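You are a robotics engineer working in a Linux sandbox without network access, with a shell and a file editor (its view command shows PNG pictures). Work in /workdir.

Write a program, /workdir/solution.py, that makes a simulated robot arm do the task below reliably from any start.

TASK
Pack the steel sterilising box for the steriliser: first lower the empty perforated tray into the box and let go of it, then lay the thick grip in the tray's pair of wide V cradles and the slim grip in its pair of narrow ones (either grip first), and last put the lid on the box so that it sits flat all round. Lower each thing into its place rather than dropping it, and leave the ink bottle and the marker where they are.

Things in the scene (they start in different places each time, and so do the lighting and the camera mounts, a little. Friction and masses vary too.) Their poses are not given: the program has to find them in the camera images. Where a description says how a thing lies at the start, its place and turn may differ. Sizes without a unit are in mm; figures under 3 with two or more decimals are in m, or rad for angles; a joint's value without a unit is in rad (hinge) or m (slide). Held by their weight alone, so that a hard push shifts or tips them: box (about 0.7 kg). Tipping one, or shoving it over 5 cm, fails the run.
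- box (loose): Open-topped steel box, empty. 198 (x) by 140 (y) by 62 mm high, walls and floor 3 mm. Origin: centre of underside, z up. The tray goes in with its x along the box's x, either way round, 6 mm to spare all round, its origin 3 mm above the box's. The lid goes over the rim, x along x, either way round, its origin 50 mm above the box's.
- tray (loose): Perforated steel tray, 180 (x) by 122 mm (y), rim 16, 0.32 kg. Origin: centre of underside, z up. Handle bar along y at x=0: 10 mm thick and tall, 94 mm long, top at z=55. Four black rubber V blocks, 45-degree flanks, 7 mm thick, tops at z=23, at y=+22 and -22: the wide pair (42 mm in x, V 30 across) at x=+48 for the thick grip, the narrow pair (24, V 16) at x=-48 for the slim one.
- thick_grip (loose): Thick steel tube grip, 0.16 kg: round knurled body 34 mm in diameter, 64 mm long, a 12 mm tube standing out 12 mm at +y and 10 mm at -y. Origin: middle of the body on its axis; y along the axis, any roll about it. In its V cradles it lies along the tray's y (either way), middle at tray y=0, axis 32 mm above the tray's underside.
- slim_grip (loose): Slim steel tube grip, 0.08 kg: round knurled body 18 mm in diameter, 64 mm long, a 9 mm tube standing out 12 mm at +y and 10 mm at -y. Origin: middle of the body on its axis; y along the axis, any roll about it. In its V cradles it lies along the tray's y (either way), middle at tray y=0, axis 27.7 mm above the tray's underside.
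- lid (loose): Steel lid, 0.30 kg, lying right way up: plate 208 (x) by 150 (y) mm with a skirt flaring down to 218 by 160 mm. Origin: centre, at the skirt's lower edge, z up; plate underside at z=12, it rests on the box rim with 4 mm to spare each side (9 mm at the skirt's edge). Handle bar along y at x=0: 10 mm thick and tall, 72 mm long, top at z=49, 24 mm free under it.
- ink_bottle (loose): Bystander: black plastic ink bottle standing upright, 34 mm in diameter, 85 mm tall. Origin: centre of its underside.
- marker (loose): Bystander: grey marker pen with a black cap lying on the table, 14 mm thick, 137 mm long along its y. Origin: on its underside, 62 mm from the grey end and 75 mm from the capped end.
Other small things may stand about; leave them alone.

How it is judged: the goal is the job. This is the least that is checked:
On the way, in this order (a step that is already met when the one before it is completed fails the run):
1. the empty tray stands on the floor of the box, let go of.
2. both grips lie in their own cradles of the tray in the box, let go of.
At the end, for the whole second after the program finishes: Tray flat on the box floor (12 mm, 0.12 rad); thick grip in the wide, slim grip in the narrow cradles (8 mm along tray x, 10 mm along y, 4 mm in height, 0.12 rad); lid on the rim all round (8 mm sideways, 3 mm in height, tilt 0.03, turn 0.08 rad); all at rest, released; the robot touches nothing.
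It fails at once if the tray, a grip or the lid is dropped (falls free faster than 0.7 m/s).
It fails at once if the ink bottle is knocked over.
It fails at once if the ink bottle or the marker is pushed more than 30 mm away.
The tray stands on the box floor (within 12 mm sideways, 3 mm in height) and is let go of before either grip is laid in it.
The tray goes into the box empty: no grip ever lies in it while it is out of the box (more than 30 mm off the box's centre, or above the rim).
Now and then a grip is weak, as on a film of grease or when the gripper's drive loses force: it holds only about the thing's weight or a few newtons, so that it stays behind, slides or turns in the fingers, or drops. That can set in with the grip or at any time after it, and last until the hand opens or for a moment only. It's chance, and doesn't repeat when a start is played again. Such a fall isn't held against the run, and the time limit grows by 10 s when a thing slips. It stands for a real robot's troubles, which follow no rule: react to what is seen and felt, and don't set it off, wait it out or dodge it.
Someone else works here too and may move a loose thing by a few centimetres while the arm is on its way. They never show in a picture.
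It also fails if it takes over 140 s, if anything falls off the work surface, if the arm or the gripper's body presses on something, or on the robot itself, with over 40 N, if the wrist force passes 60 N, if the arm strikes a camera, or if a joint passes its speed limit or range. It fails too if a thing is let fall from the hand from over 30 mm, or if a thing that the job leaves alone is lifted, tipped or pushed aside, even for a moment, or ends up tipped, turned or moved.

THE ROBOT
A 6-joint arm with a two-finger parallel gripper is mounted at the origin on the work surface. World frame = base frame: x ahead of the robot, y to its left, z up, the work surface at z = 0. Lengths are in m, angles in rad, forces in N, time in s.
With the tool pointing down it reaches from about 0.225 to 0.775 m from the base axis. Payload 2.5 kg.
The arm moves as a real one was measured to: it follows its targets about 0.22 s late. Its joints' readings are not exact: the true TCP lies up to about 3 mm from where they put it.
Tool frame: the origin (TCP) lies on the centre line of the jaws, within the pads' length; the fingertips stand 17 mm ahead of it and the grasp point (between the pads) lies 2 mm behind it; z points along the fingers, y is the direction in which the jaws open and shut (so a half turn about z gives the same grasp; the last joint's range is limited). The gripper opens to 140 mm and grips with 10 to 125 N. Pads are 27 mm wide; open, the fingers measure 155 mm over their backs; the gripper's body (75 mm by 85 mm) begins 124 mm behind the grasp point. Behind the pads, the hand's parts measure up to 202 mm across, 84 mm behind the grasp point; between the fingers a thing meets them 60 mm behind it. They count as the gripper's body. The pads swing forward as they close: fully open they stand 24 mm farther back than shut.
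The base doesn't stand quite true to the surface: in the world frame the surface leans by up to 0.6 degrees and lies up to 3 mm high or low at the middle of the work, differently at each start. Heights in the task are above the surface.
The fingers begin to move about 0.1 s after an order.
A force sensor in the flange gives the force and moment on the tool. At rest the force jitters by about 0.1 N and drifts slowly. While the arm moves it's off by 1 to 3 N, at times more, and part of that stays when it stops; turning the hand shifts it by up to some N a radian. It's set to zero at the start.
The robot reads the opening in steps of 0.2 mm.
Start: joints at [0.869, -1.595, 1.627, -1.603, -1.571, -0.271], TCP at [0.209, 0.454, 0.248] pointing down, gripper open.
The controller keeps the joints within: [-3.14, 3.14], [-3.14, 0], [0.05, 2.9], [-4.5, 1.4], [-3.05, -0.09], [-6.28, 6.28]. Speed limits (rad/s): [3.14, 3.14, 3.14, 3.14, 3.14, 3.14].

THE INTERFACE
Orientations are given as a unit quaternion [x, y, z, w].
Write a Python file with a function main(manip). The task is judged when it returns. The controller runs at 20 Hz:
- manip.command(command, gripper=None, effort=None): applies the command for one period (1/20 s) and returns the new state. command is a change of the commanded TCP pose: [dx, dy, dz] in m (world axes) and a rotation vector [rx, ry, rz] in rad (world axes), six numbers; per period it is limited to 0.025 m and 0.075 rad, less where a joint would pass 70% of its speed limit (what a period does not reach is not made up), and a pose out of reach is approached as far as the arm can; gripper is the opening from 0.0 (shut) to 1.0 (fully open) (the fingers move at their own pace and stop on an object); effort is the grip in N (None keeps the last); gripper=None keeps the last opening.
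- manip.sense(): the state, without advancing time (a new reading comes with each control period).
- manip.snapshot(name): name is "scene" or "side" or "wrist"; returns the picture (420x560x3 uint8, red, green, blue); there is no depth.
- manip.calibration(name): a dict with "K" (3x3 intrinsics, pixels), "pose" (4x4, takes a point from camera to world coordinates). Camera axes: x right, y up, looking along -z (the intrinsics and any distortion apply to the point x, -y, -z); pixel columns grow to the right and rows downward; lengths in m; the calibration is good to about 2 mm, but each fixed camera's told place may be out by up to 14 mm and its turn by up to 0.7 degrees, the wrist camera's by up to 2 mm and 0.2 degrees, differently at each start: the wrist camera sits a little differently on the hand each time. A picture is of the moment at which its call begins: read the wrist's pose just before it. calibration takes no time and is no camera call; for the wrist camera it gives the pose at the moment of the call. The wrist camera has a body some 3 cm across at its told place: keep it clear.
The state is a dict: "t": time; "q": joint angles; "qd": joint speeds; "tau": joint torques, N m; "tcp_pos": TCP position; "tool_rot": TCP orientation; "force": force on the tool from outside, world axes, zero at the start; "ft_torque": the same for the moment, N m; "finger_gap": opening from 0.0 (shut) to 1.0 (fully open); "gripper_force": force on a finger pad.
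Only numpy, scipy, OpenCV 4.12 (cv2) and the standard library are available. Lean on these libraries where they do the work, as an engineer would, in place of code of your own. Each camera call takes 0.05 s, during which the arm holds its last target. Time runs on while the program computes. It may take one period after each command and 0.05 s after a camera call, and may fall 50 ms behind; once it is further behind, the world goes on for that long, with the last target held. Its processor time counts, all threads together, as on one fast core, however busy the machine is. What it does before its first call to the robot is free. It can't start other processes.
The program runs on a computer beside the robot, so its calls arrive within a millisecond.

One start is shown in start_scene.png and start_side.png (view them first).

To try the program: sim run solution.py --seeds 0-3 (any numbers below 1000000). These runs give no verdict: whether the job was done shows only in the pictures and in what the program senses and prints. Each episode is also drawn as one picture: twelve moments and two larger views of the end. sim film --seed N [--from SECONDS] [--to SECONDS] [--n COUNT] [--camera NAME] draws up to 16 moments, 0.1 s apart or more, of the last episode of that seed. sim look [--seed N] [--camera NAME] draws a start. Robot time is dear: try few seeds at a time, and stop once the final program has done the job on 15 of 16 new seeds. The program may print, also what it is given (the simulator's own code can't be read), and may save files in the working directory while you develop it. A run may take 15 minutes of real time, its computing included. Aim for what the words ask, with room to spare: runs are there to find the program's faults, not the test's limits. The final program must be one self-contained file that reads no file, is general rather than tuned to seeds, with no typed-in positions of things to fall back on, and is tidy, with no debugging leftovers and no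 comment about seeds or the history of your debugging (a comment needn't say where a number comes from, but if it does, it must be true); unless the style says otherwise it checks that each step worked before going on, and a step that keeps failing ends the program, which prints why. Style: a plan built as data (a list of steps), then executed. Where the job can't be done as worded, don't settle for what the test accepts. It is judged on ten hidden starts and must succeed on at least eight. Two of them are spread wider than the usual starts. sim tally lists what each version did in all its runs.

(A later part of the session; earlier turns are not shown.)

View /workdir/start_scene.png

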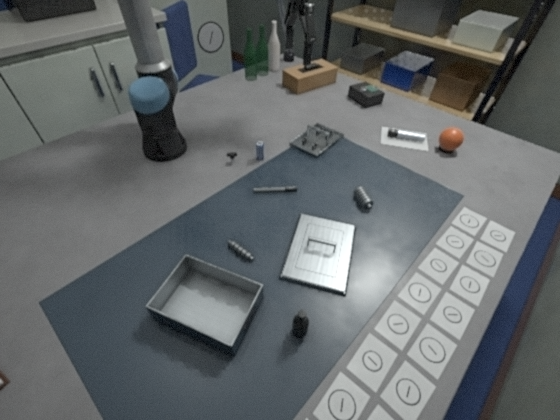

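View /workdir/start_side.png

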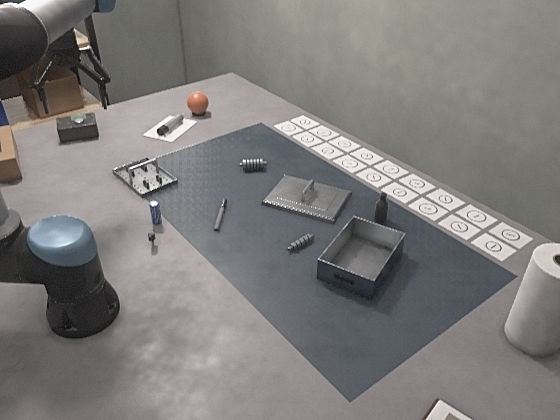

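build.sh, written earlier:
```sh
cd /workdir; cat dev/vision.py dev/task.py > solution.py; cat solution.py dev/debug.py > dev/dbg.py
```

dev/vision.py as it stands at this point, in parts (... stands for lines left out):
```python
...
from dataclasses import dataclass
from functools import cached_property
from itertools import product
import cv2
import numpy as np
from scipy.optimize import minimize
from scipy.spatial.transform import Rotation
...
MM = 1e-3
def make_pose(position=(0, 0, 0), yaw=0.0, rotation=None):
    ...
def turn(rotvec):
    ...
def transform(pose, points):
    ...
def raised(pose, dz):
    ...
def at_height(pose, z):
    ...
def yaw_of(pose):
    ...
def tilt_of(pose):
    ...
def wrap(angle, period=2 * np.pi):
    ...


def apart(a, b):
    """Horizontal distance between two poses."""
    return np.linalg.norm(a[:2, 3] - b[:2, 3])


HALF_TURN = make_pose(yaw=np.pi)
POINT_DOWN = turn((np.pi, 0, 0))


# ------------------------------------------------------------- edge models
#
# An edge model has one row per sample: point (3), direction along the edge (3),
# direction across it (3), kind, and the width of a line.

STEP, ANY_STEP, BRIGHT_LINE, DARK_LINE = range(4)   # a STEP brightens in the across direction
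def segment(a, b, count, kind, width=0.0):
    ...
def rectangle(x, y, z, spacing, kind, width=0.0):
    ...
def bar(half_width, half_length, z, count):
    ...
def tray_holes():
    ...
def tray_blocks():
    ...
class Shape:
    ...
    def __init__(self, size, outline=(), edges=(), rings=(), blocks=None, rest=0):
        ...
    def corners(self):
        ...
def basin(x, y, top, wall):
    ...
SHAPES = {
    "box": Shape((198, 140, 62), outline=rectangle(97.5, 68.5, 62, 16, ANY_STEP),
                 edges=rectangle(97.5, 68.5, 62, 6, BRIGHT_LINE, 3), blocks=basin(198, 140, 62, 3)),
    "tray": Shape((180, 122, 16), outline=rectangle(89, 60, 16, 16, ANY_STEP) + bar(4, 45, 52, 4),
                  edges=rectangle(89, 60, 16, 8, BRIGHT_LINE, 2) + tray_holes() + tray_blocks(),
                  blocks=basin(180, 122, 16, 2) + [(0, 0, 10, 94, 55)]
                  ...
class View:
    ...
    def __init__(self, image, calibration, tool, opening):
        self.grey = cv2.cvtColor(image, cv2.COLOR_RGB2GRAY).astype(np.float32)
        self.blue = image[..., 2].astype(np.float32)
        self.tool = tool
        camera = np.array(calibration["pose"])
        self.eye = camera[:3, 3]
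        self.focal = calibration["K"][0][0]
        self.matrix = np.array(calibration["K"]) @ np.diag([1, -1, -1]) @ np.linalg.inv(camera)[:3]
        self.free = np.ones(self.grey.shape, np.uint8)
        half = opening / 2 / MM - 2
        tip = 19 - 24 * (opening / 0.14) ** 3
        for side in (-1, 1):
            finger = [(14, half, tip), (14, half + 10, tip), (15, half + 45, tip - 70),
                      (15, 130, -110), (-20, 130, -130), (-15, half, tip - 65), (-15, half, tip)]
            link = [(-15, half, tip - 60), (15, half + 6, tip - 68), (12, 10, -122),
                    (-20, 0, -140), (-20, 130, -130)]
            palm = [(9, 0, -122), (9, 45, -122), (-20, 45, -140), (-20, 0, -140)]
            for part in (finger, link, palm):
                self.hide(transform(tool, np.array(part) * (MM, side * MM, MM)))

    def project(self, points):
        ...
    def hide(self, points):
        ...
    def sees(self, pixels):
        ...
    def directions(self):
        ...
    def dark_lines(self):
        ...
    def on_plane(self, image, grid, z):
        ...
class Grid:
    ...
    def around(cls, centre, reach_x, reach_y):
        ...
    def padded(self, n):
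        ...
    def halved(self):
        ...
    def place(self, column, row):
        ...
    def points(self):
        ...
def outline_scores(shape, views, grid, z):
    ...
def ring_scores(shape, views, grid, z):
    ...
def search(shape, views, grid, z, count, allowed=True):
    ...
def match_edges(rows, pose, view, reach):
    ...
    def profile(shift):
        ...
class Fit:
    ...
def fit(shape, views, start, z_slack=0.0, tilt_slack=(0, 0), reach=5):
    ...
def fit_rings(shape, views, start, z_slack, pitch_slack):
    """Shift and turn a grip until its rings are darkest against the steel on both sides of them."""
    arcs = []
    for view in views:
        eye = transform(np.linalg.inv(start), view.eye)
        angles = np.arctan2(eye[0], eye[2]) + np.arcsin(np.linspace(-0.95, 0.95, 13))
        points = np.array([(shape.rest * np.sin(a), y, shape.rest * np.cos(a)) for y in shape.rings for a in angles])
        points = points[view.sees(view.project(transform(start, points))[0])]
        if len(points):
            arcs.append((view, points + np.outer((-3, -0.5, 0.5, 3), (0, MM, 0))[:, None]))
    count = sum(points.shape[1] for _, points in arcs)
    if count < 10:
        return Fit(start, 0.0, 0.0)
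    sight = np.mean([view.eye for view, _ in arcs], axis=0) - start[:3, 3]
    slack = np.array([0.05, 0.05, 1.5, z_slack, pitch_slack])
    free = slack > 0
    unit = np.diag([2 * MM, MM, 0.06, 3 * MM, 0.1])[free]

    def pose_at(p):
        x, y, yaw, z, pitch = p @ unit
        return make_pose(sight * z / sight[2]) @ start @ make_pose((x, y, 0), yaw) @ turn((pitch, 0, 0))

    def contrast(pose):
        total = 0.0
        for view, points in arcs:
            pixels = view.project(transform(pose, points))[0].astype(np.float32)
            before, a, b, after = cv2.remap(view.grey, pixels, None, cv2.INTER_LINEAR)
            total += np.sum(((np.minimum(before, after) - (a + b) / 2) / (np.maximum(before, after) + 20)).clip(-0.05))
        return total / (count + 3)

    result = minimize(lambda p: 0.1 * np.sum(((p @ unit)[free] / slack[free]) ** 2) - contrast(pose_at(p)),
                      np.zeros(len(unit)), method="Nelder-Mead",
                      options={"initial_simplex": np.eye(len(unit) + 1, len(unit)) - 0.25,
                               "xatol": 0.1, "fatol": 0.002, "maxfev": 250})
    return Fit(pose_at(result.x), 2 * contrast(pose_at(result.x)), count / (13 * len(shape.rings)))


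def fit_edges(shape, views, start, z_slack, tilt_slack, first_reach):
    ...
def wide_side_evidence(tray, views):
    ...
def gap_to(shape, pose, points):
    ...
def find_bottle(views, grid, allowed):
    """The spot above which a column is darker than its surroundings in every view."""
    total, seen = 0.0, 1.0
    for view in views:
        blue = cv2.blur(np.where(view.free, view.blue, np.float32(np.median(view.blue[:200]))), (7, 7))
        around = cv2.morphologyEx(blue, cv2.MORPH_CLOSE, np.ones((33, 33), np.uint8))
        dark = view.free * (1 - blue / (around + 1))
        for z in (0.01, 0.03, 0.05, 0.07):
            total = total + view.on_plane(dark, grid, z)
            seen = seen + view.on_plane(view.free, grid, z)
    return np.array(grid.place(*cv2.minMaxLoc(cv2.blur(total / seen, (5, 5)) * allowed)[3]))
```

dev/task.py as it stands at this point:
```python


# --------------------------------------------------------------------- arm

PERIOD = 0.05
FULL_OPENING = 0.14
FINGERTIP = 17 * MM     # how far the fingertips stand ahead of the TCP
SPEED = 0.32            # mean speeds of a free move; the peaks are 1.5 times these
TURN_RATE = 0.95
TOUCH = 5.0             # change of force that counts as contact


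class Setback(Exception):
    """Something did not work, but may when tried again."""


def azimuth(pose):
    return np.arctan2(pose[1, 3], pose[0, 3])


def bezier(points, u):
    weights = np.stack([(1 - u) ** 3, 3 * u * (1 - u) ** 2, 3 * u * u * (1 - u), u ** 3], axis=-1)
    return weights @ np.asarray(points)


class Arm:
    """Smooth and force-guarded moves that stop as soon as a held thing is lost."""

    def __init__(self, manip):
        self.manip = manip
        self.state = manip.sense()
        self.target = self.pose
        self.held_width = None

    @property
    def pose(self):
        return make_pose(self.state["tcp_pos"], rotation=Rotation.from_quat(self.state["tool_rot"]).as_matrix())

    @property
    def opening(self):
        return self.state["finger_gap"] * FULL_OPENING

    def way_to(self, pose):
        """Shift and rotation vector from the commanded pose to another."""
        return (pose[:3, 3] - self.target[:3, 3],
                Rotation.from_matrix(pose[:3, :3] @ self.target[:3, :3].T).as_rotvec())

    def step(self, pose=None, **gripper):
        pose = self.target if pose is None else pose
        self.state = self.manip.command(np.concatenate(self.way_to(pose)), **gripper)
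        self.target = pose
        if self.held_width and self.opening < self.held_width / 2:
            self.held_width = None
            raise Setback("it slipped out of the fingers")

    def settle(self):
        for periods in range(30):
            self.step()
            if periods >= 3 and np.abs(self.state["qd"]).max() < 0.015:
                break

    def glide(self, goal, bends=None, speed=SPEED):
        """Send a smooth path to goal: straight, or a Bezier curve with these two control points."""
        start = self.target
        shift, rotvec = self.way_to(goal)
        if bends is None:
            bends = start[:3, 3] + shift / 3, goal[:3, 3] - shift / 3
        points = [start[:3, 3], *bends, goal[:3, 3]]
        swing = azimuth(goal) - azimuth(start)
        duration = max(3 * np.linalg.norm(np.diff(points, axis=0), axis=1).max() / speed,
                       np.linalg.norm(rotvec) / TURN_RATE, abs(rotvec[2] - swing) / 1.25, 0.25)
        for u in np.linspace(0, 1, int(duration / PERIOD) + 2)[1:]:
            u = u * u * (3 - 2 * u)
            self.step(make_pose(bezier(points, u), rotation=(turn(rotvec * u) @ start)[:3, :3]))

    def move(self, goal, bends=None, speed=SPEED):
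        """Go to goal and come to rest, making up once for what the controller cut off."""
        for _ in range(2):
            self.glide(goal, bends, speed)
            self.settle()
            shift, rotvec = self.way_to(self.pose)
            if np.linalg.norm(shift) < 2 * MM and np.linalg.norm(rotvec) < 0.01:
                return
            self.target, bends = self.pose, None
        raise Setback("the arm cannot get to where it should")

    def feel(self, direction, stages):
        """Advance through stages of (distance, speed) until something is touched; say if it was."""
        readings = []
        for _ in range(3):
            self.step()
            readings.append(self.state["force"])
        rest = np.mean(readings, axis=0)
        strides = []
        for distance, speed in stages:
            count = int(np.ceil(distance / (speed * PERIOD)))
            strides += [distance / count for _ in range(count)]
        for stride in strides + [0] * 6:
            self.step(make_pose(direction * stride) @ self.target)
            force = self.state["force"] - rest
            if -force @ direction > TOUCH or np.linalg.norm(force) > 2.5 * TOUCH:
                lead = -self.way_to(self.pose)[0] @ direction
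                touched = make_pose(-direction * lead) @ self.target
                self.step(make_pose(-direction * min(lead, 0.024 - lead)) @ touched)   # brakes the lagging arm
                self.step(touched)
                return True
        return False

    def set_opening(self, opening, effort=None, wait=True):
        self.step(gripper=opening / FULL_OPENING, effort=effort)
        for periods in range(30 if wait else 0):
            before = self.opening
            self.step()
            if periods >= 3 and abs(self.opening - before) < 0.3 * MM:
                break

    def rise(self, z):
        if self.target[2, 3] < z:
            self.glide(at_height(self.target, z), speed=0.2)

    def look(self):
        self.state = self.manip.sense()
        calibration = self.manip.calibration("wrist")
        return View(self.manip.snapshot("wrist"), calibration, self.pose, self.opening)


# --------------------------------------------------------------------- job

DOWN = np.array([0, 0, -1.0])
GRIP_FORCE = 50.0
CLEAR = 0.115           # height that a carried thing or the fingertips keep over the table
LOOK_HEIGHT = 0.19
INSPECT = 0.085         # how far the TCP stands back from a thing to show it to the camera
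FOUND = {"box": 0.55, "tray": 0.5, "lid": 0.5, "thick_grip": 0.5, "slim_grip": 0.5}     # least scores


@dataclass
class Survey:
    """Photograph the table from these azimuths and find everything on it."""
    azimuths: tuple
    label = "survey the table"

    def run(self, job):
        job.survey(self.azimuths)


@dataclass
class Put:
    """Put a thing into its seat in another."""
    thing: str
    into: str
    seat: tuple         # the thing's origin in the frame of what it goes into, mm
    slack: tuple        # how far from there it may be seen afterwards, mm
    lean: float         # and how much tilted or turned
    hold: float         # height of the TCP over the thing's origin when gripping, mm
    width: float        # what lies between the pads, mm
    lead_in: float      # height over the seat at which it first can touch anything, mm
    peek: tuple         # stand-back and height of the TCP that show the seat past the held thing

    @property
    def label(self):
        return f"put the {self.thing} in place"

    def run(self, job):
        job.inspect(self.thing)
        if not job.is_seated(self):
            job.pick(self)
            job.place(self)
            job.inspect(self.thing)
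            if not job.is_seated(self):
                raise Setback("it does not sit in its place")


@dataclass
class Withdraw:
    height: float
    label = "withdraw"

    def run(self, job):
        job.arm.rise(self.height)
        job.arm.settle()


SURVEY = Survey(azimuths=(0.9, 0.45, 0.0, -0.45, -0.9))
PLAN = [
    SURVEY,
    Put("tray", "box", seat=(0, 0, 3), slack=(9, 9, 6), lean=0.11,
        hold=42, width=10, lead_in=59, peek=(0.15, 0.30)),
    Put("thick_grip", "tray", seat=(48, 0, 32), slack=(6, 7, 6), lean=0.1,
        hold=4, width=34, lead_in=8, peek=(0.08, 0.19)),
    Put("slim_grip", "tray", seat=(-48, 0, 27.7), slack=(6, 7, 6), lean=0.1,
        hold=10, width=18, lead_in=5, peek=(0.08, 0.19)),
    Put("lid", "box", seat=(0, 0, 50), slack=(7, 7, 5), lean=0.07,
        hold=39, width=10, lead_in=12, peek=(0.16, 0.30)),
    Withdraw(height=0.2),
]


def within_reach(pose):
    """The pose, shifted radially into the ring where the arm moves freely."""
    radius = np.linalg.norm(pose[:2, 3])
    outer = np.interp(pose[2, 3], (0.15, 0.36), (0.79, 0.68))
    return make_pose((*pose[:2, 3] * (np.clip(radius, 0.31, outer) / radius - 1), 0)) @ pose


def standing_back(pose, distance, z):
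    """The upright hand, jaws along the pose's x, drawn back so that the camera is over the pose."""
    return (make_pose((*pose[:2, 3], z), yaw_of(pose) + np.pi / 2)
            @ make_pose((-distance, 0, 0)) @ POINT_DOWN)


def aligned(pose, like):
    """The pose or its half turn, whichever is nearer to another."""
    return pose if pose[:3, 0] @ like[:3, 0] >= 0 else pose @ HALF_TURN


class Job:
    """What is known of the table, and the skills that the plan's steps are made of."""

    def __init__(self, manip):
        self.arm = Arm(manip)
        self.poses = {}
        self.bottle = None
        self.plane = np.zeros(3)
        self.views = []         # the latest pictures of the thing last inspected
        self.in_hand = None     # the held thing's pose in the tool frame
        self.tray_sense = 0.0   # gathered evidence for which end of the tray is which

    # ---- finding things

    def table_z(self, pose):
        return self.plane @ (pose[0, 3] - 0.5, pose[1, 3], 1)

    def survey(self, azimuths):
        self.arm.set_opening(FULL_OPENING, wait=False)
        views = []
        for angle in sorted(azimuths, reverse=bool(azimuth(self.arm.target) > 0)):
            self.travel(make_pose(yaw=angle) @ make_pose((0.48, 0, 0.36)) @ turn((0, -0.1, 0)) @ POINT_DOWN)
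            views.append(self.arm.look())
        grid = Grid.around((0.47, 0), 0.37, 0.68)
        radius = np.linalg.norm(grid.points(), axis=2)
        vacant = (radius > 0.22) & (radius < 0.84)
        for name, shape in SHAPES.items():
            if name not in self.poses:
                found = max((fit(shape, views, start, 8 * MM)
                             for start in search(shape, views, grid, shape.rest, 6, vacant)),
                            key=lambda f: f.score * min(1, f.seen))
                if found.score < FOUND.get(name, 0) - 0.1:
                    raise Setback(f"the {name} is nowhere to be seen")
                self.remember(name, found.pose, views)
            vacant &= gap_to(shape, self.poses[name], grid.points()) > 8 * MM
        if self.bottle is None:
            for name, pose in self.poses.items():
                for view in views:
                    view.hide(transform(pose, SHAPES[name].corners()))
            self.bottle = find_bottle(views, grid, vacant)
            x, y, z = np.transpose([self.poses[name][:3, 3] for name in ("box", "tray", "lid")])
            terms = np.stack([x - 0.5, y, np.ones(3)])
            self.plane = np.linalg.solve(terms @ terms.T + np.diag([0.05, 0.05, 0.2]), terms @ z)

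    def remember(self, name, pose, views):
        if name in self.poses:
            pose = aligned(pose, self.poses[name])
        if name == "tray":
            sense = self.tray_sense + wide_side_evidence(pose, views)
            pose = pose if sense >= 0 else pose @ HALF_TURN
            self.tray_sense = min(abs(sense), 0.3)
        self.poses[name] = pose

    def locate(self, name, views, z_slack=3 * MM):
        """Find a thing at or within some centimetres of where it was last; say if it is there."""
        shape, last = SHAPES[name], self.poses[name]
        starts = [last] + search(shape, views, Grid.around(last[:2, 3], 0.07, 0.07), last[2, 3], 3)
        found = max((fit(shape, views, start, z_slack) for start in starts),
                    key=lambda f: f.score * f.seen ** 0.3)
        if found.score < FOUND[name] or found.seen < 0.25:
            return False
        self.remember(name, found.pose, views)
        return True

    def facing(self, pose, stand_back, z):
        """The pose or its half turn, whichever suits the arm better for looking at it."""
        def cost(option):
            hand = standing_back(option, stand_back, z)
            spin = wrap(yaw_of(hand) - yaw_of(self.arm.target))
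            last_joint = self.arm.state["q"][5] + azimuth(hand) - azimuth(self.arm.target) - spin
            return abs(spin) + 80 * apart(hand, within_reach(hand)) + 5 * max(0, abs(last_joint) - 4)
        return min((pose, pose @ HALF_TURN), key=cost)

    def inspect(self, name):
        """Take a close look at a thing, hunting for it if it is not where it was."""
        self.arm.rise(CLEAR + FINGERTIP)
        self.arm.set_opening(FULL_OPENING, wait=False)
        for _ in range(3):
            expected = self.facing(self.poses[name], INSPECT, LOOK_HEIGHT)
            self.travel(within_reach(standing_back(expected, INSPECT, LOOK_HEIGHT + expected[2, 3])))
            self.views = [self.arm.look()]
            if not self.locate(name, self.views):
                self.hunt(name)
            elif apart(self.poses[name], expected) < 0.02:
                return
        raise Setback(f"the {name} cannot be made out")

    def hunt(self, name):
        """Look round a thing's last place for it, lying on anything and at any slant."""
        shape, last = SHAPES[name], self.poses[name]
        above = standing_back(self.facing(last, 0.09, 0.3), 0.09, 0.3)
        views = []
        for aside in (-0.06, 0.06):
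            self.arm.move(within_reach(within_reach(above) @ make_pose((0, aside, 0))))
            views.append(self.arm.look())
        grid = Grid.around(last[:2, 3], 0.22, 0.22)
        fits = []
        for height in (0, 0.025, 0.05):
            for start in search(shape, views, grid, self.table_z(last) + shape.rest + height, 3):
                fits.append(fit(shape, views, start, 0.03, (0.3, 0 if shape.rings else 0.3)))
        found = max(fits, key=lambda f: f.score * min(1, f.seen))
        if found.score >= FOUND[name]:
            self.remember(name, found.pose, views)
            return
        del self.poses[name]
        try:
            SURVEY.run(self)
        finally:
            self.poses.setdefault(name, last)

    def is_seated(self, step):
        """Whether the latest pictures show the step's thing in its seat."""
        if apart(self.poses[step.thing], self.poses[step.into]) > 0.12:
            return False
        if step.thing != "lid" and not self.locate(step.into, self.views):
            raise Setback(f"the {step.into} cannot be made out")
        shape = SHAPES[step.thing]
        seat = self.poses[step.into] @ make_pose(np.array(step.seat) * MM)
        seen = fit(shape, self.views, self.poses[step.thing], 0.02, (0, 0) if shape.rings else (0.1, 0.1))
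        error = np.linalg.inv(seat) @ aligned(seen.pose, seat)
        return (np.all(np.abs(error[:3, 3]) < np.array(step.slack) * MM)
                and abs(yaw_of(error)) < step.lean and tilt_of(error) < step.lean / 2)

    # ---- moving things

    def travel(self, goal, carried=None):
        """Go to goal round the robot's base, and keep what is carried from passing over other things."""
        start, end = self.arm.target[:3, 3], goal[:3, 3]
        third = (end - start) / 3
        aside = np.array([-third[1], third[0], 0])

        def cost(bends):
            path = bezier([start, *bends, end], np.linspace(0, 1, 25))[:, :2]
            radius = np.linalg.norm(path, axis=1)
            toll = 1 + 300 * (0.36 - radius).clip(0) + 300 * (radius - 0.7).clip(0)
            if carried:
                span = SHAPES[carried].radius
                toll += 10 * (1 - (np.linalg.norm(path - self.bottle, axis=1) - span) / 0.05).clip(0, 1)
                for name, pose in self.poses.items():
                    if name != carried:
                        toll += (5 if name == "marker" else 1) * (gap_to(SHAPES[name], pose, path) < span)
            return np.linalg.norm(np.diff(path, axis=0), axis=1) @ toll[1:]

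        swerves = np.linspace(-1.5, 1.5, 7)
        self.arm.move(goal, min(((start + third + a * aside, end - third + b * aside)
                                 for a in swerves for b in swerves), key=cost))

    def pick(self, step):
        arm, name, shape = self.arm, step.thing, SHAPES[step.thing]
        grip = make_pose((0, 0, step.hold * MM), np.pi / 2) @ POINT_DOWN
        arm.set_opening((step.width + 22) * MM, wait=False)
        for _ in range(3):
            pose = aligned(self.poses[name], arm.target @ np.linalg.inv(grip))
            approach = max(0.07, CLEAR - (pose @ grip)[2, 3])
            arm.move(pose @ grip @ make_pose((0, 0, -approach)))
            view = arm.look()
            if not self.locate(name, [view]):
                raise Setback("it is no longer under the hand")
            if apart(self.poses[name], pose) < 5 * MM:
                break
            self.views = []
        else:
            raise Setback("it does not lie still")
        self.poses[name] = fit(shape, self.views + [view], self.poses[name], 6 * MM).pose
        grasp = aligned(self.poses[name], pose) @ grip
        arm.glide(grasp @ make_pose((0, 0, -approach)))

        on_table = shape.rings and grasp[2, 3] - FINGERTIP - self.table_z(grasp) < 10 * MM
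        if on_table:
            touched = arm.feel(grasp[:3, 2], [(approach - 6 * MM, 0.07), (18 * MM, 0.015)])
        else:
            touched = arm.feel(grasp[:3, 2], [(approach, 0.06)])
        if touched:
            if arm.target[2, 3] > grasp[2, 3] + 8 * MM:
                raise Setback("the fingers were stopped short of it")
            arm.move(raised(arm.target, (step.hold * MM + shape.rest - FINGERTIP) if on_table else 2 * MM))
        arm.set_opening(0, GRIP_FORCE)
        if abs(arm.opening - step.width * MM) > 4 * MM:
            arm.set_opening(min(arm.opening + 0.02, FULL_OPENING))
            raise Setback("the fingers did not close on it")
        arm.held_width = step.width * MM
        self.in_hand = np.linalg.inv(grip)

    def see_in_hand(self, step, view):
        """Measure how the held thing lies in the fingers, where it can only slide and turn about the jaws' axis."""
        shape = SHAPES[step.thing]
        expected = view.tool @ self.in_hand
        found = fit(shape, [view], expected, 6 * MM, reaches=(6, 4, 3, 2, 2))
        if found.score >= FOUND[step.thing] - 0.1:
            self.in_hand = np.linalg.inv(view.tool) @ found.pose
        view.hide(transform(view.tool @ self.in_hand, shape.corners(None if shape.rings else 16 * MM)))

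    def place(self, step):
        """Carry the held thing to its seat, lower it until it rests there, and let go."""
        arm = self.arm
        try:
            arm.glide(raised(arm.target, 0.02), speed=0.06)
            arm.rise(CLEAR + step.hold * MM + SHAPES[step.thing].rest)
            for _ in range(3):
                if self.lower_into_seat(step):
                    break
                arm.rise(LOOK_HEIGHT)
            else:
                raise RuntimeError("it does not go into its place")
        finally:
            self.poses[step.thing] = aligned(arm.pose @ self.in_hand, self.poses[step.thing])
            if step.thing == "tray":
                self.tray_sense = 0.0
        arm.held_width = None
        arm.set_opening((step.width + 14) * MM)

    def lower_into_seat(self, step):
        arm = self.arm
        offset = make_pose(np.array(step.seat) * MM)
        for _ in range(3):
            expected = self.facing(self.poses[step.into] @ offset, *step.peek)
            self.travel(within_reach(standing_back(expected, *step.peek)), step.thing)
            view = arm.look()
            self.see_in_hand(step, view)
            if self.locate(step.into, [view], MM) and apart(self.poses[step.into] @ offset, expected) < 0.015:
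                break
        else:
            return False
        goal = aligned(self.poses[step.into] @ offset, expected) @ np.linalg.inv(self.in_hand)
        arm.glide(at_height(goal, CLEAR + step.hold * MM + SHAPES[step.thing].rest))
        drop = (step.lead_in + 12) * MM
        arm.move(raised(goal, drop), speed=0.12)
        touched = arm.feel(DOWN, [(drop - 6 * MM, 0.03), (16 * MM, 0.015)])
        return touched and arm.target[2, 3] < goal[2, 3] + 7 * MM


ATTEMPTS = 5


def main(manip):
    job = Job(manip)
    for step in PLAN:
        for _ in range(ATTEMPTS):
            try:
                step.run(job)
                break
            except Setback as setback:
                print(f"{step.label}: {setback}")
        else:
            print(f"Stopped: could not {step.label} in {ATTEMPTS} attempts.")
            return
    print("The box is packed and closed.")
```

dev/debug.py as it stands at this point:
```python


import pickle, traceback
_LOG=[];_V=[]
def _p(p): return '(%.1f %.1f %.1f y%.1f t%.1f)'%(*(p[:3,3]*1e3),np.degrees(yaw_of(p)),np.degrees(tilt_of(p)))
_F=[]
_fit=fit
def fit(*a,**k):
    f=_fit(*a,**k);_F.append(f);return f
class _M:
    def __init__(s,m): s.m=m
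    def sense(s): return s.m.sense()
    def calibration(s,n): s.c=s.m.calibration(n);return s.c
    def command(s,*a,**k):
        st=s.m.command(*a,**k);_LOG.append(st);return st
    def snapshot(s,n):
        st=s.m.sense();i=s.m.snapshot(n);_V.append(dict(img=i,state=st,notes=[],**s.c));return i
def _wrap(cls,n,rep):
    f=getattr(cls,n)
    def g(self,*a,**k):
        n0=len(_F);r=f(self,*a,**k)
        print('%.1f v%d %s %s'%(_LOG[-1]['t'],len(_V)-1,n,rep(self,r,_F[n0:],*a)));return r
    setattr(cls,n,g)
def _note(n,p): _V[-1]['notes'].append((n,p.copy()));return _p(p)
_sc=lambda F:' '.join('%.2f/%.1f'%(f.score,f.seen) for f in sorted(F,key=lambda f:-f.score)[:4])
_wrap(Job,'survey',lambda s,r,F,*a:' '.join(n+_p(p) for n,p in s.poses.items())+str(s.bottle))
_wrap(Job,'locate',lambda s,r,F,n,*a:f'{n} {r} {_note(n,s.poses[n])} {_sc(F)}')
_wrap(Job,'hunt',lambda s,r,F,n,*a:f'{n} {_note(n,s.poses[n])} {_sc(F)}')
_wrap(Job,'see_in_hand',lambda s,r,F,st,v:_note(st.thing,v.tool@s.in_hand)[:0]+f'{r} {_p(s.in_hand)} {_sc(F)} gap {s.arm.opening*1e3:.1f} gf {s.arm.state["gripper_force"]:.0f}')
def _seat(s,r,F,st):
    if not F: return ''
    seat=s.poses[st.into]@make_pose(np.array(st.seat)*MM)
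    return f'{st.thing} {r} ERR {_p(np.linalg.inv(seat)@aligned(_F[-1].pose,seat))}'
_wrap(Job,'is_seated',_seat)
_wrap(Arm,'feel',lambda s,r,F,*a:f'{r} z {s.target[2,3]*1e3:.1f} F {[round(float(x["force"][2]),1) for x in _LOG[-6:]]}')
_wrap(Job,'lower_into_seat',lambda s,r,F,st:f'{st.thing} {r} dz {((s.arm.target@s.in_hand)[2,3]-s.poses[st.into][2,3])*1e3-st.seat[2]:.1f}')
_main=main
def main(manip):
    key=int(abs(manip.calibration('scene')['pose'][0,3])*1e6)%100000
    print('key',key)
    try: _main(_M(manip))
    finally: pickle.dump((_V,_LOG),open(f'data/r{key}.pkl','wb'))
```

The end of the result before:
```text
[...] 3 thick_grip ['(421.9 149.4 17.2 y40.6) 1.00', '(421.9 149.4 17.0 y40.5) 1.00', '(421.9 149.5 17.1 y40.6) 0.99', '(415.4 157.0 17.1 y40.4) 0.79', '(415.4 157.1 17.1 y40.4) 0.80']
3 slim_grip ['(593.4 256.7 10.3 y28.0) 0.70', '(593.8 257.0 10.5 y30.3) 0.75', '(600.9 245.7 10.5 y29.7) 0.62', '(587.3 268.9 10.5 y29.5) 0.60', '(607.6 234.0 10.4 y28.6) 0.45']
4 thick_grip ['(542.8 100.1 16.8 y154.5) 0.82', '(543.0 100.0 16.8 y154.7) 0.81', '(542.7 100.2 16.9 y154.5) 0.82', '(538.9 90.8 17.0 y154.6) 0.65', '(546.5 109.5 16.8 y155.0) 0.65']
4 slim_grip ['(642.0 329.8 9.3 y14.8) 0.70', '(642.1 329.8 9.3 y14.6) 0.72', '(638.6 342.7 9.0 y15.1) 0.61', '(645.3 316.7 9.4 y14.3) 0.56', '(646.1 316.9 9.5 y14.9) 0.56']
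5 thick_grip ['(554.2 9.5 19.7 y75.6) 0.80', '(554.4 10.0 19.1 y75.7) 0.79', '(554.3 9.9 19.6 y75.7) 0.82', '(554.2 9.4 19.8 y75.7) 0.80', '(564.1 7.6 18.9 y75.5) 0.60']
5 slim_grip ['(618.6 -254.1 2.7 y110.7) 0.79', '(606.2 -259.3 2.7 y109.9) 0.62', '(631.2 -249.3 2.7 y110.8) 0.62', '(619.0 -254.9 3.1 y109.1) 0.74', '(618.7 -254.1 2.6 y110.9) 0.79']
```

```bash
cd /workdir; python3 - <<'E'
s=open('dev/vision.py').read()
s=s.replace('''    return Fit(pose_at(result.x), 2 * contrast(pose_at(result.x)), count''','''    spacing = shape.rings[1] - shape.rings[0]
    pose = max((pose_at(result.x) @ make_pose((0, skip * spacing, 0)) for skip in (0, -1, 1)), key=contrast)
    return Fit(pose, 2 * contrast(pose), count''')
s=s.replace('''    return np.array(grid.place(*cv2.minMaxLoc(cv2.blur(total / seen, (5, 5)) * allowed)[3]))''','''    return make_pose((*grid.place(*cv2.minMaxLoc(cv2.blur(total / seen, (5, 5)) * allowed)[3]), 0))''')
s=s.replace('''POINT_DOWN = turn((np.pi, 0, 0))
''','''POINT_DOWN = turn((np.pi, 0, 0))
ASTRIDE = make_pose(yaw=np.pi / 2) @ POINT_DOWN     # the hand over a thing, jaws along the thing's x
''').replace('''HALF_TURN =''','''def fingertip(opening):
    """How far the fingertips stand ahead of the TCP; they swing back on an arc as the jaws open."""
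    return 17 * MM - 0.1 + np.sqrt(0.1 ** 2 - (opening / 2 - 5 * MM) ** 2)


HALF_TURN =''',1).replace("tip = 19 - 24 * (opening / 0.14) ** 3","tip = fingertip(opening) / MM + 2")
open('dev/vision.py','w').write(s)

s=open('dev/task.py').read()
s=s.replace("FINGERTIP = 17 * MM     # how far the fingertips stand ahead of the TCP\n","")
s=s.replace('''        return View(self.manip.snapshot("wrist"), calibration, self.pose, self.opening)''','''        opening = self.held_width + 0.012 if self.held_width else self.opening   # keeps a held thing unmasked
        return View(self.manip.snapshot("wrist"), calibration, self.pose, opening)''')
s=s[:s.index("# --------------------------------------------------------------------- job")]+'''# -------------------------------------------------------------------- plan

@dataclass
class Survey:
    """Photograph the table from these azimuths and find everything on it."""
    azimuths: tuple
    label = "survey the table"

    def run(self, job):
        job.survey(self.azimuths)


@dataclass
class Put:
    """Put a thing into its seat in another, and see that it sits there."""
    thing: str
    into: str
    seat: tuple         # the thing's origin in the frame of what it goes into, mm
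    slack: tuple        # how far from there it may be seen afterwards, mm
    lean: float         # how much it may be seen turned; half as much tilted
    lead_in: float      # height over the seat at which a miss would first touch, mm
    peek: tuple         # stand-back and height of the TCP that show the seat past the held thing
    handle: float = 0   # height of the TCP over the origin when it grips the handle bar, mm

    @property
    def label(self):
        return f"put the {self.thing} in place"

    def run(self, job):
        job.inspect(self.thing)
        if not job.is_seated(self):
            job.pick(self)
            job.place(self)
            job.inspect(self.thing)
            if not job.is_seated(self):
                raise Setback("it does not sit in its place")


@dataclass
class Withdraw:
    height: float
    label = "withdraw"

    def run(self, job):
        job.arm.rise(self.height)
        job.arm.settle()


SURVEY = Survey(azimuths=(0.9, 0.45, 0.0, -0.45, -0.9))
PLAN = [
    SURVEY,
    Put("tray", "box", seat=(0, 0, 3), slack=(9, 9, 6), lean=0.11, lead_in=59, peek=(0.14, 0.27), handle=42),
    Put("thick_grip", "tray", seat=(48, 0, 32), slack=(6, 7, 6), lean=0.1, lead_in=8, peek=(0.07, 0.17)),
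    Put("slim_grip", "tray", seat=(-48, 0, 27.7), slack=(6, 7, 6), lean=0.1, lead_in=5, peek=(0.07, 0.17)),
    Put("lid", "box", seat=(0, 0, 50), slack=(7, 7, 5), lean=0.06, lead_in=12, peek=(0.14, 0.28), handle=39),
    Withdraw(height=0.2),
]
ATTEMPTS = 5


# --------------------------------------------------------------------- job

DOWN = np.array([0, 0, -1.0])
GRIP_FORCE = 45.0
CLEAR = 0.115           # height that a carried thing or the fingertips keep over the table
INSPECT = (0.085, 0.19)     # stand-back and height of the TCP that show a thing to the camera
FOUND = {"box": 0.6, "tray": 0.5, "lid": 0.5, "thick_grip": 0.55, "slim_grip": 0.55}    # least scores close up


@dataclass
class Grasp:
    hand: np.ndarray        # tool pose for closing
    opening: float          # jaws on the way down
    width: float            # jaws when shut on the thing
    floor: float = -1.0     # TCP height at which the fingertips would meet what is under them


def within_reach(pose):
    """The pose, shifted radially into the ring where the arm moves freely."""
    radius = np.linalg.norm(pose[:2, 3])
    outer = np.interp(pose[2, 3], (0.15, 0.36), (0.79, 0.68))
    return make_pose((*pose[:2, 3] * (np.clip(radius, 0.31, outer) / radius - 1), 0)) @ pose


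def levelled(pose):
    return make_pose(pose[:3, 3], yaw_of(pose))


def standing_back(pose, distance, z):
    """The upright hand, jaws along the pose's x, drawn back so that the camera is over the pose."""
    return at_height(levelled(pose), z) @ ASTRIDE @ make_pose((-distance, 0, 0))


def aligned(pose, like):
    """The pose or its half turn, whichever is nearer to another."""
    return pose if pose[:3, 0] @ like[:3, 0] >= 0 else pose @ HALF_TURN


def best_of(fits):
    return max(fits, key=lambda f: f.score * min(1, f.seen) ** 0.3)


class Job:
    """What is known of the table, and the skills that the plan's steps are made of."""

    def __init__(self, manip):
        self.arm = Arm(manip)
        self.poses = {}
        self.plane = None
        self.views = []         # the latest pictures of the thing last inspected
        self.in_hand = None     # the held thing's pose in the tool frame
        self.astray = None      # a thing that was lost from the hand and may lie anyhow
        self.tray_sense = 0.0   # gathered evidence for which end of the tray is which

    # ---- finding things

    def table_z(self, pose):
        return self.plane @ (pose[0, 3] - 0.5, pose[1, 3], 1)

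    def seat_of(self, step):
        return self.poses[step.into] @ make_pose(np.array(step.seat) * MM)

    def survey(self, azimuths):
        """Find all things whose poses are not known, and the table's plane the first time."""
        views = []
        for angle in sorted(azimuths, reverse=bool(azimuth(self.arm.target) > 0)):
            self.travel(make_pose(yaw=angle) @ make_pose((0.48, 0, 0.36)) @ turn((0, -0.1, 0)) @ POINT_DOWN)
            views.append(self.arm.look())
        grid = Grid.around((0.47, 0), 0.37, 0.68)
        radius = np.linalg.norm(grid.points(), axis=2)
        vacant = (radius > 0.22) & (radius < 0.86)
        for name, shape in SHAPES.items():
            if name == "ink_bottle":
                for (known, pose), view in product(self.poses.items(), views):
                    view.hide(transform(pose, SHAPES[known].corners()))
                self.poses.setdefault(name, find_bottle(views, grid, vacant))
            elif name not in self.poses:
                found = best_of(fit(shape, views, start, 8 * MM)
                                for start in search(shape, views, grid, shape.rest, 6, vacant))
                if found.score < 0.55 * FOUND.get(name, 0):
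                    raise Setback(f"the {name} is nowhere to be seen")
                self.remember(name, found.pose, views)
            vacant &= gap_to(shape, self.poses[name], grid.points()) > 8 * MM
        if self.plane is None:
            x, y, z = np.transpose([raised(self.poses[name], -SHAPES[name].rest)[:3, 3] for name in FOUND])
            terms = np.stack([x - 0.5, y, np.ones_like(x)])
            self.plane = np.linalg.solve(terms @ terms.T + np.diag([0.08, 0.08, 0.3]), terms @ z)
            for name, pose in self.poses.items():
                self.poses[name] = at_height(pose, self.table_z(pose) + SHAPES[name].rest)

    def remember(self, name, pose, views):
        if name in self.poses:
            pose = aligned(pose, self.poses[name])
        if name == "tray":
            sense = self.tray_sense + wide_side_evidence(pose, views)
            pose = pose if sense >= 0 else pose @ HALF_TURN
            self.tray_sense = min(abs(sense), 0.3)
        self.poses[name] = pose

    def candidates(self, name, views, reach, z):
        """Level poses near a thing's last place that look like it; one grip is not sought on the other."""
        grid = Grid.around(self.poses[name][:2, 3], reach, reach)
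        allowed = True
        for other, shape in SHAPES.items():
            if other != name and shape.rings and SHAPES[name].rings:
                allowed = gap_to(shape, self.poses[other], grid.points()) > 0
        return search(SHAPES[name], views, grid, z, 3, allowed)

    def locate(self, name, views, z_slack=2 * MM):
        """Find a thing at or within some centimetres of where it was last; say if it is there."""
        shape, last = SHAPES[name], self.poses[name]
        found = best_of(fit(shape, views, start, 0 if shape.rings else z_slack)
                        for start in [last] + self.candidates(name, views, 0.08, last[2, 3]))
        if found.score < FOUND[name] or found.seen < 0.25:
            return False
        self.remember(name, found.pose, views)
        return True

    def facing(self, pose, stand_back, z):
        """The pose or its half turn, whichever suits the arm better for looking at it."""
        def cost(option):
            hand = standing_back(option, stand_back, z)
            spin = wrap(yaw_of(hand) - yaw_of(self.arm.target))
            last_joint = self.arm.state["q"][5] + azimuth(hand) - azimuth(self.arm.target) - spin
            return abs(spin) + 80 * apart(hand, within_reach(hand)) + 5 * max(0, abs(last_joint) - 3)
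        return min((pose, pose @ HALF_TURN), key=cost)

    def inspect(self, name):
        """Take a close look at a thing, hunting for it if it is not where it was."""
        self.arm.rise(CLEAR + 0.02)
        self.arm.set_opening(FULL_OPENING, wait=False)
        for _ in range(3):
            if self.astray == name:
                self.hunt(name)
            expected = self.facing(self.poses[name], *INSPECT)
            self.travel(within_reach(raised(standing_back(expected, *INSPECT), expected[2, 3])))
            self.views = [self.arm.look()]
            self.astray = None if self.locate(name, self.views) else name
            if not self.astray and apart(self.poses[name], expected) < 0.02:
                return
        raise Setback(f"the {name} cannot be made out")

    def hunt(self, name):
        """Look from two sides for a thing that may lie on anything at any slant; failing that, survey again."""
        shape, last = SHAPES[name], self.poses[name]
        above = within_reach(standing_back(self.facing(last, 0.08, 0.29), 0.08, 0.29))
        views = []
        for aside in (-0.06, 0.06):
            self.travel(within_reach(above @ make_pose((0, aside, 0))))
            views.append(self.arm.look())
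        found = self.fit_anyhow(name, views)
        if found.score >= 0.85 * FOUND[name]:
            self.remember(name, found.pose, views)
            return
        del self.poses[name]
        try:
            SURVEY.run(self)
        finally:
            self.poses.setdefault(name, last)

    def fit_anyhow(self, name, views):
        shape = SHAPES[name]
        lying = self.table_z(self.poses[name]) + shape.rest
        slants = [(0, 0, 0), (0.35, 0, 0), (-0.35, 0, 0)] + ([] if shape.rings else [(0, 0.3, 0), (0, -0.3, 0)])
        slack = (1.0, 0 if shape.rings else 1.0)
        found = best_of(fit(shape, views, start @ turn(slant), 0.06, slack, reach=10)
                        for height in (0, 0.025, 0.055)
                        for start in self.candidates(name, views, 0.2, lying + height) for slant in slants)
        found = fit(shape, views, found.pose, 0.06, slack)
        level = fit(shape, views, levelled(found.pose), 0.06)
        return level if level.score > 0.95 * found.score else found

    def is_seated(self, step):
        """Whether the latest pictures show the step's thing in its seat."""
        shape, pose = SHAPES[step.thing], self.poses[step.thing]
        if apart(pose, self.poses[step.into]) > 0.12:
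            return False
        if step.thing != "lid" and not self.locate(step.into, self.views):     # the lid hides the box
            return False
        if not shape.rings:
            pose = self.poses[step.thing] = fit(shape, self.views, pose, 0.02, (0.1, 0.1)).pose
        seat = self.seat_of(step)
        error = np.linalg.inv(seat) @ aligned(pose, seat)
        seated = (np.all(np.abs(error[:3, 3]) < np.array(step.slack) * MM)
                  and abs(yaw_of(error)) < step.lean and tilt_of(error) < step.lean / 2)
        if seated:
            self.poses[step.thing] = at_height(levelled(pose), seat[2, 3])
        return seated

    # ---- choosing grasps

    def heights_under(self, points, without):
        """Height of the known things at or beside each point (x, y), leaving one thing out."""
        heights = np.full(points.shape[:-1], self.table_z(self.poses[without]))
        for name, pose in self.poses.items():
            if name != without and apart(pose, self.poses[without]) < SHAPES[name].radius + 0.12:
                x, y = np.moveaxis((points - pose[:2, 3]) @ levelled(pose)[:2, :2], -1, 0)
                for bx, by, length_x, length_y, top in SHAPES[name].blocks:
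                    over = (np.abs(x - bx) < length_x / 2 + 2 * MM) & (np.abs(y - by) < length_y / 2 + 2 * MM)
                    heights[over] = np.maximum(heights[over], pose[2, 3] + top)
        return heights

    def grasp_grip(self, name, pose):
        """The most central grasp of a grip that has room for both fingers: across it, or else end to end."""
        radius, axis_z = SHAPES[name].rest, pose[2, 3]
        # A finger from below, mm: along the pad, outward from its face, and above its tip.
        finger = np.array([(x, y, 0) for x in np.linspace(-13.5, 13.5, 7) for y in (0, 4, 8)]
                          + [(x, y, 30 + 2 * y) for x in (-18, 0, 18) for y in (12, 16)]
                          + [(x, y, max(64, 2 * y - 10)) for x in (-18, 0, 18) for y in (25, 35, 45)]) * MM
        options = []
        for yaw, width, shifts in ((0, 2 * radius, (0, 3, 6, 10, 15, 20)), (np.pi / 2, 86 * MM, (0, 4, 8))):
            for shift in {sign * size * MM for size in shifts for sign in (-1, 1)}:
                hand = levelled(pose) @ make_pose(yaw=yaw) @ ASTRIDE @ make_pose((shift, 0, 0))
                gaps = np.array([3, 7, 11]) * MM
                floors = []
                for side in (-1, 1):
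                    swept = [transform(hand, (finger + (0, width / 2 + gap, 0)) * (1, side, 0))[:, :2]
                             for gap in (0, *gaps)]
                    under = (self.heights_under(np.array(swept), name) - finger[:, 2]).max(axis=1)
                    floors.append(np.maximum.accumulate(under)[1:])
                for i, j in product(range(len(gaps)), repeat=2):
                    floor = max(floors[0][i], floors[1][j])
                    if floor < axis_z - 4 * MM:
                        opening = width + gaps[i] + gaps[j]
                        tips = axis_z - 11 * MM
                        cost = yaw / 50 + abs(shift) - gaps[i] - gaps[j] + 3 * max(0, floor - tips)
                        closing = at_height(hand @ make_pose((0, (gaps[j] - gaps[i]) / 2, 0)),
                                            tips + fingertip(opening))
                        options.append((cost, Grasp(closing, opening, width, floor + fingertip(opening))))
        if not options:
            raise Setback("there is no room for the fingers beside it")
        return min(options, key=lambda option: option[0])[1]

    def grasp_for(self, step, like):
        pose = aligned(self.poses[step.thing], like)
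        if step.handle:
            return Grasp(pose @ make_pose((0, 0, step.handle * MM)) @ ASTRIDE, 34 * MM, 10 * MM)
        return self.grasp_grip(step.thing, pose)

    # ---- moving things

    def travel(self, goal, carried=None):
        """Go to goal round the robot's base, and keep what is carried from passing over other things."""
        start, end = self.arm.target[:3, 3], goal[:3, 3]
        third = (end - start) / 3
        aside = np.array([-third[1], third[0], 0])

        def cost(bends):
            path = bezier([start, *bends, end], np.linspace(0, 1, 25))[:, :2]
            radius = np.linalg.norm(path, axis=1)
            toll = 1 + 300 * (0.36 - radius).clip(0) + 300 * (radius - 0.7).clip(0)
            for name, pose in self.poses.items() if carried else ():
                if name != carried:
                    overlap = (SHAPES[carried].radius - gap_to(SHAPES[name], pose, path)) / 0.05
                    toll += (1 if name in FOUND else 6) * overlap.clip(0, 1)
            return np.linalg.norm(np.diff(path, axis=0), axis=1) @ toll[1:]

        self.arm.move(goal, min(((start + third + a * aside, end - third + b * aside)
                                 for a, b in product(np.linspace(-1.5, 1.5, 7), repeat=2)), key=cost))

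    def pick(self, step):
        """Look once more from just above the thing, go down and grip it."""
        arm, name = self.arm, step.thing
        like = arm.target @ np.linalg.inv(ASTRIDE)
        for _ in range(3):
            expected = self.poses[name]
            grasp = self.grasp_for(step, like)
            back = make_pose((0, 0, -max(0.07, CLEAR - grasp.hand[2, 3])))
            arm.set_opening(grasp.opening, wait=False)
            arm.move(grasp.hand @ back)
            if not self.locate(name, [arm.look()], 0):
                raise Setback("it is no longer under the hand")
            if apart(self.poses[name], expected) < 5 * MM:
                break
        else:
            raise Setback("it does not lie still")
        hand = aligned(self.poses[name], expected) @ np.linalg.inv(expected) @ grasp.hand
        creep = max(0, grasp.floor + 6 * MM - hand[2, 3])
        arm.glide(hand @ back)
        if arm.feel(hand[:3, 2], [(-back[2, 3] - creep - 0.01, 0.07), (0.01, 0.03)]):
            raise Setback("the fingers were stopped short of it")
        if creep and arm.feel(DOWN, [(creep, 0.005)], touch=2.0):
            self.poses[name] = raised(self.poses[name], arm.target[2, 3] - grasp.floor)
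            arm.move(raised(arm.target, MM + fingertip(grasp.width) - fingertip(grasp.opening)))
        arm.set_opening(0, GRIP_FORCE)
        if abs(arm.opening + 2 * MM - grasp.width) > 4 * MM:
            arm.set_opening(grasp.opening)
            raise Setback("the fingers did not close on it")
        arm.held_width = grasp.width
        self.in_hand = np.linalg.inv(arm.target) @ aligned(self.poses[name], like)
        self.in_hand[1, 3] = 0

    def place(self, step):
        """Carry the held thing to its seat and let go when it rests there; failing that, take it back."""
        arm, name = self.arm, step.thing
        origin, width = arm.target, arm.held_width
        carry = CLEAR + self.in_hand[2, 3] + SHAPES[name].rest
        try:
            arm.glide(raised(origin, 0.02), speed=0.06)
            for _ in range(3):
                arm.rise(carry)
                if self.lower_into_seat(step, carry):
                    break
            else:
                arm.rise(carry)
                self.travel(at_height(origin, carry), name)
                arm.feel(DOWN, [(carry - origin[2, 3] + 5 * MM, 0.025)])
                self.astray = name
        except Setback:
            self.astray = name
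            raise
        finally:
            self.poses[name] = arm.pose @ self.in_hand
            if name == "tray":
                self.tray_sense = 0.0
        if not self.astray:
            self.poses[name] = at_height(levelled(self.poses[name]), self.seat_of(step)[2, 3])
        arm.held_width = None
        arm.set_opening(width + 12 * MM)

    def see_in_hand(self, name, view):
        """Measure how the held thing lies in the fingers, and mask it off in the view."""
        shape = SHAPES[name]
        expected = view.tool @ self.in_hand
        found = fit(shape, [view], expected, 0 if shape.rings else 6 * MM, reach=7)
        if not shape.rings:
            slipped = best_of(fit(shape, [view], view.tool @ turn((0, angle, 0)) @ self.in_hand, 0.03, (0.5, 0), 14)
                              for angle in (-0.2, 0, 0.2))
            found = slipped if slipped.score > found.score + 0.1 else found
        if found.score >= 0.8 * FOUND[name]:
            self.in_hand = np.linalg.inv(view.tool) @ found.pose
            if shape.rings:     # the pads hold a grip's axis truer than the camera sees it
                self.in_hand[:3, :3] = (np.linalg.inv(view.tool) @ expected)[:3, :3]
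        view.hide(transform(view.tool @ self.in_hand, shape.corners()))

    def lower_into_seat(self, step, carry):
        """Find the seat afresh and lower the held thing onto it; say if it touched down at the right height."""
        arm = self.arm
        for _ in range(3):
            expected = self.facing(self.seat_of(step), *step.peek)
            self.travel(within_reach(standing_back(expected, *step.peek)), step.thing)
            view = arm.look()
            self.see_in_hand(step.thing, view)
            if self.locate(step.into, [view], 0) and apart(self.seat_of(step), expected) < 0.015:
                break
        else:
            return False
        goal = aligned(self.seat_of(step), expected) @ np.linalg.inv(self.in_hand)
        arm.glide(at_height(goal, carry))
        drop = (step.lead_in + 9) * MM
        arm.move(raised(goal, drop), speed=0.12)
        touched = arm.feel(DOWN, [(drop - 5 * MM, 0.025), (15 * MM, 0.01)])
        return touched and arm.target[2, 3] < goal[2, 3] + 7 * MM


def main(manip):
    job = Job(manip)
    for step in PLAN:
        for _ in range(ATTEMPTS):
            try:
                step.run(job)
                break
            except Setback as setback:
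                print(f"{step.label}: {setback}")
        else:
            print(f"Stopped: could not {step.label} in {ATTEMPTS} attempts.")
            return
    print("The box is packed and closed.")
'''
s=s.replace("def feel(self, direction, stages):","def feel(self, direction, stages, touch=TOUCH):").replace("-force @ direction > TOUCH","-force @ direction > touch")
open('dev/task.py','w').write(s)
s=open('dev/debug.py').read()
s=s.replace("+str(s.bottle)","").replace("_note(st.thing,v.tool","_note(st,v.tool")
s=s.replace("print('%.1f v%d %s %s'%(_LOG[-1]['t'],len(_V)-1,n,rep(self,r,_F[n0:],*a)));return r","m=rep(self,r,_F[n0:],*a)\n        if m: print('%.1f v%d %s %s'%(_LOG[-1]['t'],len(_V)-1,n,m))\n        return r").replace("[:4])","[:3])")
open('dev/debug.py','w').write(s)
E
sh dev/build.sh; sim run dev/dbg.py --seeds 0-2
```

```text
seed 0: stopped at 31.19 s: the program stopped with an error, or used up its computing time (31.19 s, 2.19 s of it while the program computed)
  peaks (forces smoothed over 0.04 s; joint_speed as a share of its limit): {'wrist_N': 6.89, 'joint_speed': 0.63}
  printed:
    Traceback (most recent call last):
      File "/workdir/dev/dbg.py", line 1066, in main
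        try: _main(_M(manip))
             ~~~~~^^^^^^^^^^^
      File "/workdir/dev/dbg.py", line 1016, in main
        step.run(job)
        ~~~~~~~~^^^^^
      File "/workdir/dev/dbg.py", line 628, in run
        job.place(self)
        ~~~~~~~~~^^^^^^
      File "/workdir/dev/dbg.py", line 957, in place
        if self.lower_into_seat(step, carry):
           ~~~~~~~~~~~~~~~~~~~~^^^^^^^^^^^^^
      File "/workdir/dev/dbg.py", line 1045, in g
        m=rep(self,r,_F[n0:],*a)
    TypeError: <lambda>() takes 4 positional arguments but 5 were given
    key 80445
    6.0 v4 survey box(494.4 -359.9 2.4 y147.2 t0.0) tray(458.0 384.0 6.5 y-44.8 t0.0) lid(608.7 -93.9 3.9 y120.4 t0.0) thick_grip(421.3 -189.0 20.3 y80.7 t0.0) slim_grip(458.1 82.6 13.8 y59.0 t0.0) marker(693.4 258.8 12.8 y15.9 t0.0) ink_bottle(715.0 -248.0 3.0 y0.0 t0.0)
    10.8 v5 locate tray True (462.4 384.1 6.1 y-44.6 t0.0) 0.93/1.0 0.91/1.0 0.39/1.0
    11.9 v6 locate tray True (462.1 384.6 6.1 y-44.6 t0.0) 0.80/0.6 0.79/0.6 0.26/0.7
    14.0 v6 feel False z 48.1 F [-0.2, 0.1, -0.0, 0.5, 0.2, 0.6]
    put the tray in place: it slipped out of the fingers
    17.5 v8 hunt tray (461.9 383.9 5.6 y-44.5 t0.0) 0.92/2.0 0.92/2.0 0.92/2.0
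    19.2 v9 locate tray True (462.1 384.1 5.6 y-44.5 t0.0) 0.92/1.0 0.91/1.0 0.39/1.0
    20.3 v10 locate tray True (461.8 384.8 5.6 y-44.5 t0.0) 0.80/0.6 0.78/0.6 0.26/0.7
    22.3 v10 feel False z 47.6 F [0.3, -0.1, -0.3, 0.0, -0.1, -0.1]
    26.1 v11 see_in_hand None (-0.3 0.5 42.0 y89.9 t0.0) 0.73/0.5 0.73/0.5 0.73/0.5 gap 8.2 gf 45
    26.1 v11 locate box True (496.5 -361.6 2.4 y147.2 t0.0) 0.95/1.0 0.95/1.0 0.64/1.0
    31.2 v11 feel True z 46.7 F [-2.8, -3.0, -3.5, 1.5, 7.9, 4.6]
seed 1: stopped at 22.88 s: the program stopped with an error, or used up its computing time (22.88 s, 1.48 s of it while the program computed)
  peaks (forces smoothed over 0.04 s; joint_speed as a share of its limit): {'wrist_N': 7.72, 'joint_speed': 0.4}
  printed:
    Traceback (most recent call last):
      File "/workdir/dev/dbg.py", line 1066, in main
        try: _main(_M(manip))
             ~~~~~^^^^^^^^^^^
      File "/workdir/dev/dbg.py", line 1016, in main
        step.run(job)
        ~~~~~~~~^^^^^
      File "/workdir/dev/dbg.py", line 628, in run
        job.place(self)
        ~~~~~~~~~^^^^^^
      File "/workdir/dev/dbg.py", line 957, in place
        if self.lower_into_seat(step, carry):
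           ~~~~~~~~~~~~~~~~~~~~^^^^^^^^^^^^^
      File "/workdir/dev/dbg.py", line 1045, in g
        m=rep(self,r,_F[n0:],*a)
    TypeError: <lambda>() takes 4 positional arguments but 5 were given
    key 91841
    6.0 v4 survey box(495.8 407.4 1.7 y31.2 t0.0) tray(561.1 -342.1 1.9 y-86.2 t0.0) lid(713.2 -41.9 1.7 y26.4 t0.0) thick_grip(673.6 -247.2 18.7 y17.4 t0.0) slim_grip(531.7 116.9 10.8 y41.2 t0.0) marker(673.2 207.8 8.6 y135.0 t0.0) ink_bottle(532.0 631.0 1.6 y0.0 t0.0)
    9.2 v5 locate tray True (559.4 -343.2 1.4 y-86.0 t0.0) 0.95/1.0 0.92/1.0 0.33/1.0
    10.2 v6 locate tray True (559.7 -343.9 1.4 y-85.9 t0.0) 0.84/0.6 0.81/0.6 0.26/0.7
    12.2 v6 feel False z 43.4 F [0.2, 0.3, -0.0, 0.2, 0.1, 0.4]
    17.8 v7 see_in_hand None (-0.2 -1.2 43.8 y89.8 t0.0) 0.69/0.5 0.69/0.5 0.67/0.5 gap 8.2 gf 45
    17.8 v7 locate box True (500.7 408.7 1.7 y31.4 t0.0) 0.95/1.0 0.95/1.0 0.60/1.0
    22.9 v7 feel True z 46.8 F [-3.1, -3.0, -3.1, 5.5, 7.5, 4.6]
seed 2: stopped at 23.60 s: the program stopped with an error, or used up its computing time (23.6 s, 1.4 s of it while the program computed)
  peaks (forces smoothed over 0.04 s; joint_speed as a share of its limit): {'wrist_N': 5.48, 'joint_speed': 0.6}; upsets: ['tray was moved 19 mm at 10.4 s']
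  printed:
    Traceback (most recent call last):
      File "/workdir/dev/dbg.py", line 1066, in main
        try: _main(_M(manip))
             ~~~~~^^^^^^^^^^^
      File "/workdir/dev/dbg.py", line 1016, in main
        step.run(job)
        ~~~~~~~~^^^^^
      File "/workdir/dev/dbg.py", line 628, in run
        job.place(self)
        ~~~~~~~~~^^^^^^
      File "/workdir/dev/dbg.py", line 957, in place
        if self.lower_into_seat(step, carry):
           ~~~~~~~~~~~~~~~~~~~~^^^^^^^^^^^^^
      File "/workdir/dev/dbg.py", line 1045, in g
        m=rep(self,r,_F[n0:],*a)
    TypeError: <lambda>() takes 4 positional arguments but 5 were given
    key 95902
    6.0 v4 survey box(704.4 -10.8 0.9 y152.2 t0.0) tray(461.5 448.6 1.2 y18.3 t0.0) lid(357.3 -440.8 -0.7 y33.9 t0.0) thick_grip(590.1 144.2 17.9 y106.5 t0.0) slim_grip(639.8 -199.1 9.4 y49.5 t0.0) marker(422.0 -118.0 7.1 y115.5 t0.0) ink_bottle(421.0 67.0 0.4 y0.0 t0.0)
    11.2 v5 locate tray True (479.4 442.2 1.8 y18.2 t0.0) 0.88/1.0 0.55/1.0 0.34/1.0
    12.2 v6 locate tray True (479.4 442.3 1.8 y18.2 t0.0) 0.82/0.6 0.82/0.6 0.33/0.7
    14.2 v6 feel False z 43.8 F [-0.1, 0.1, 0.1, 0.3, 0.2, 0.1]
    18.6 v7 see_in_hand None (0.2 0.2 41.3 y90.0 t0.0) 0.77/0.5 0.77/0.5 0.76/0.5 gap 8.4 gf 45
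    18.6 v7 locate box True (705.1 -12.4 0.9 y152.4 t0.0) 0.95/1.0 0.95/1.0 0.67/1.0
    23.6 v7 feel True z 44.7 F [-3.2, -2.7, -0.0, 2.3, 3.9, 3.8]
seed 0 drawn, picture: /workdir/pics/film_11_0.png
seed 1 drawn, picture: /workdir/pics/film_11_1.png
seed 2 drawn, picture: /workdir/pics/film_11_2.png
3 run
```

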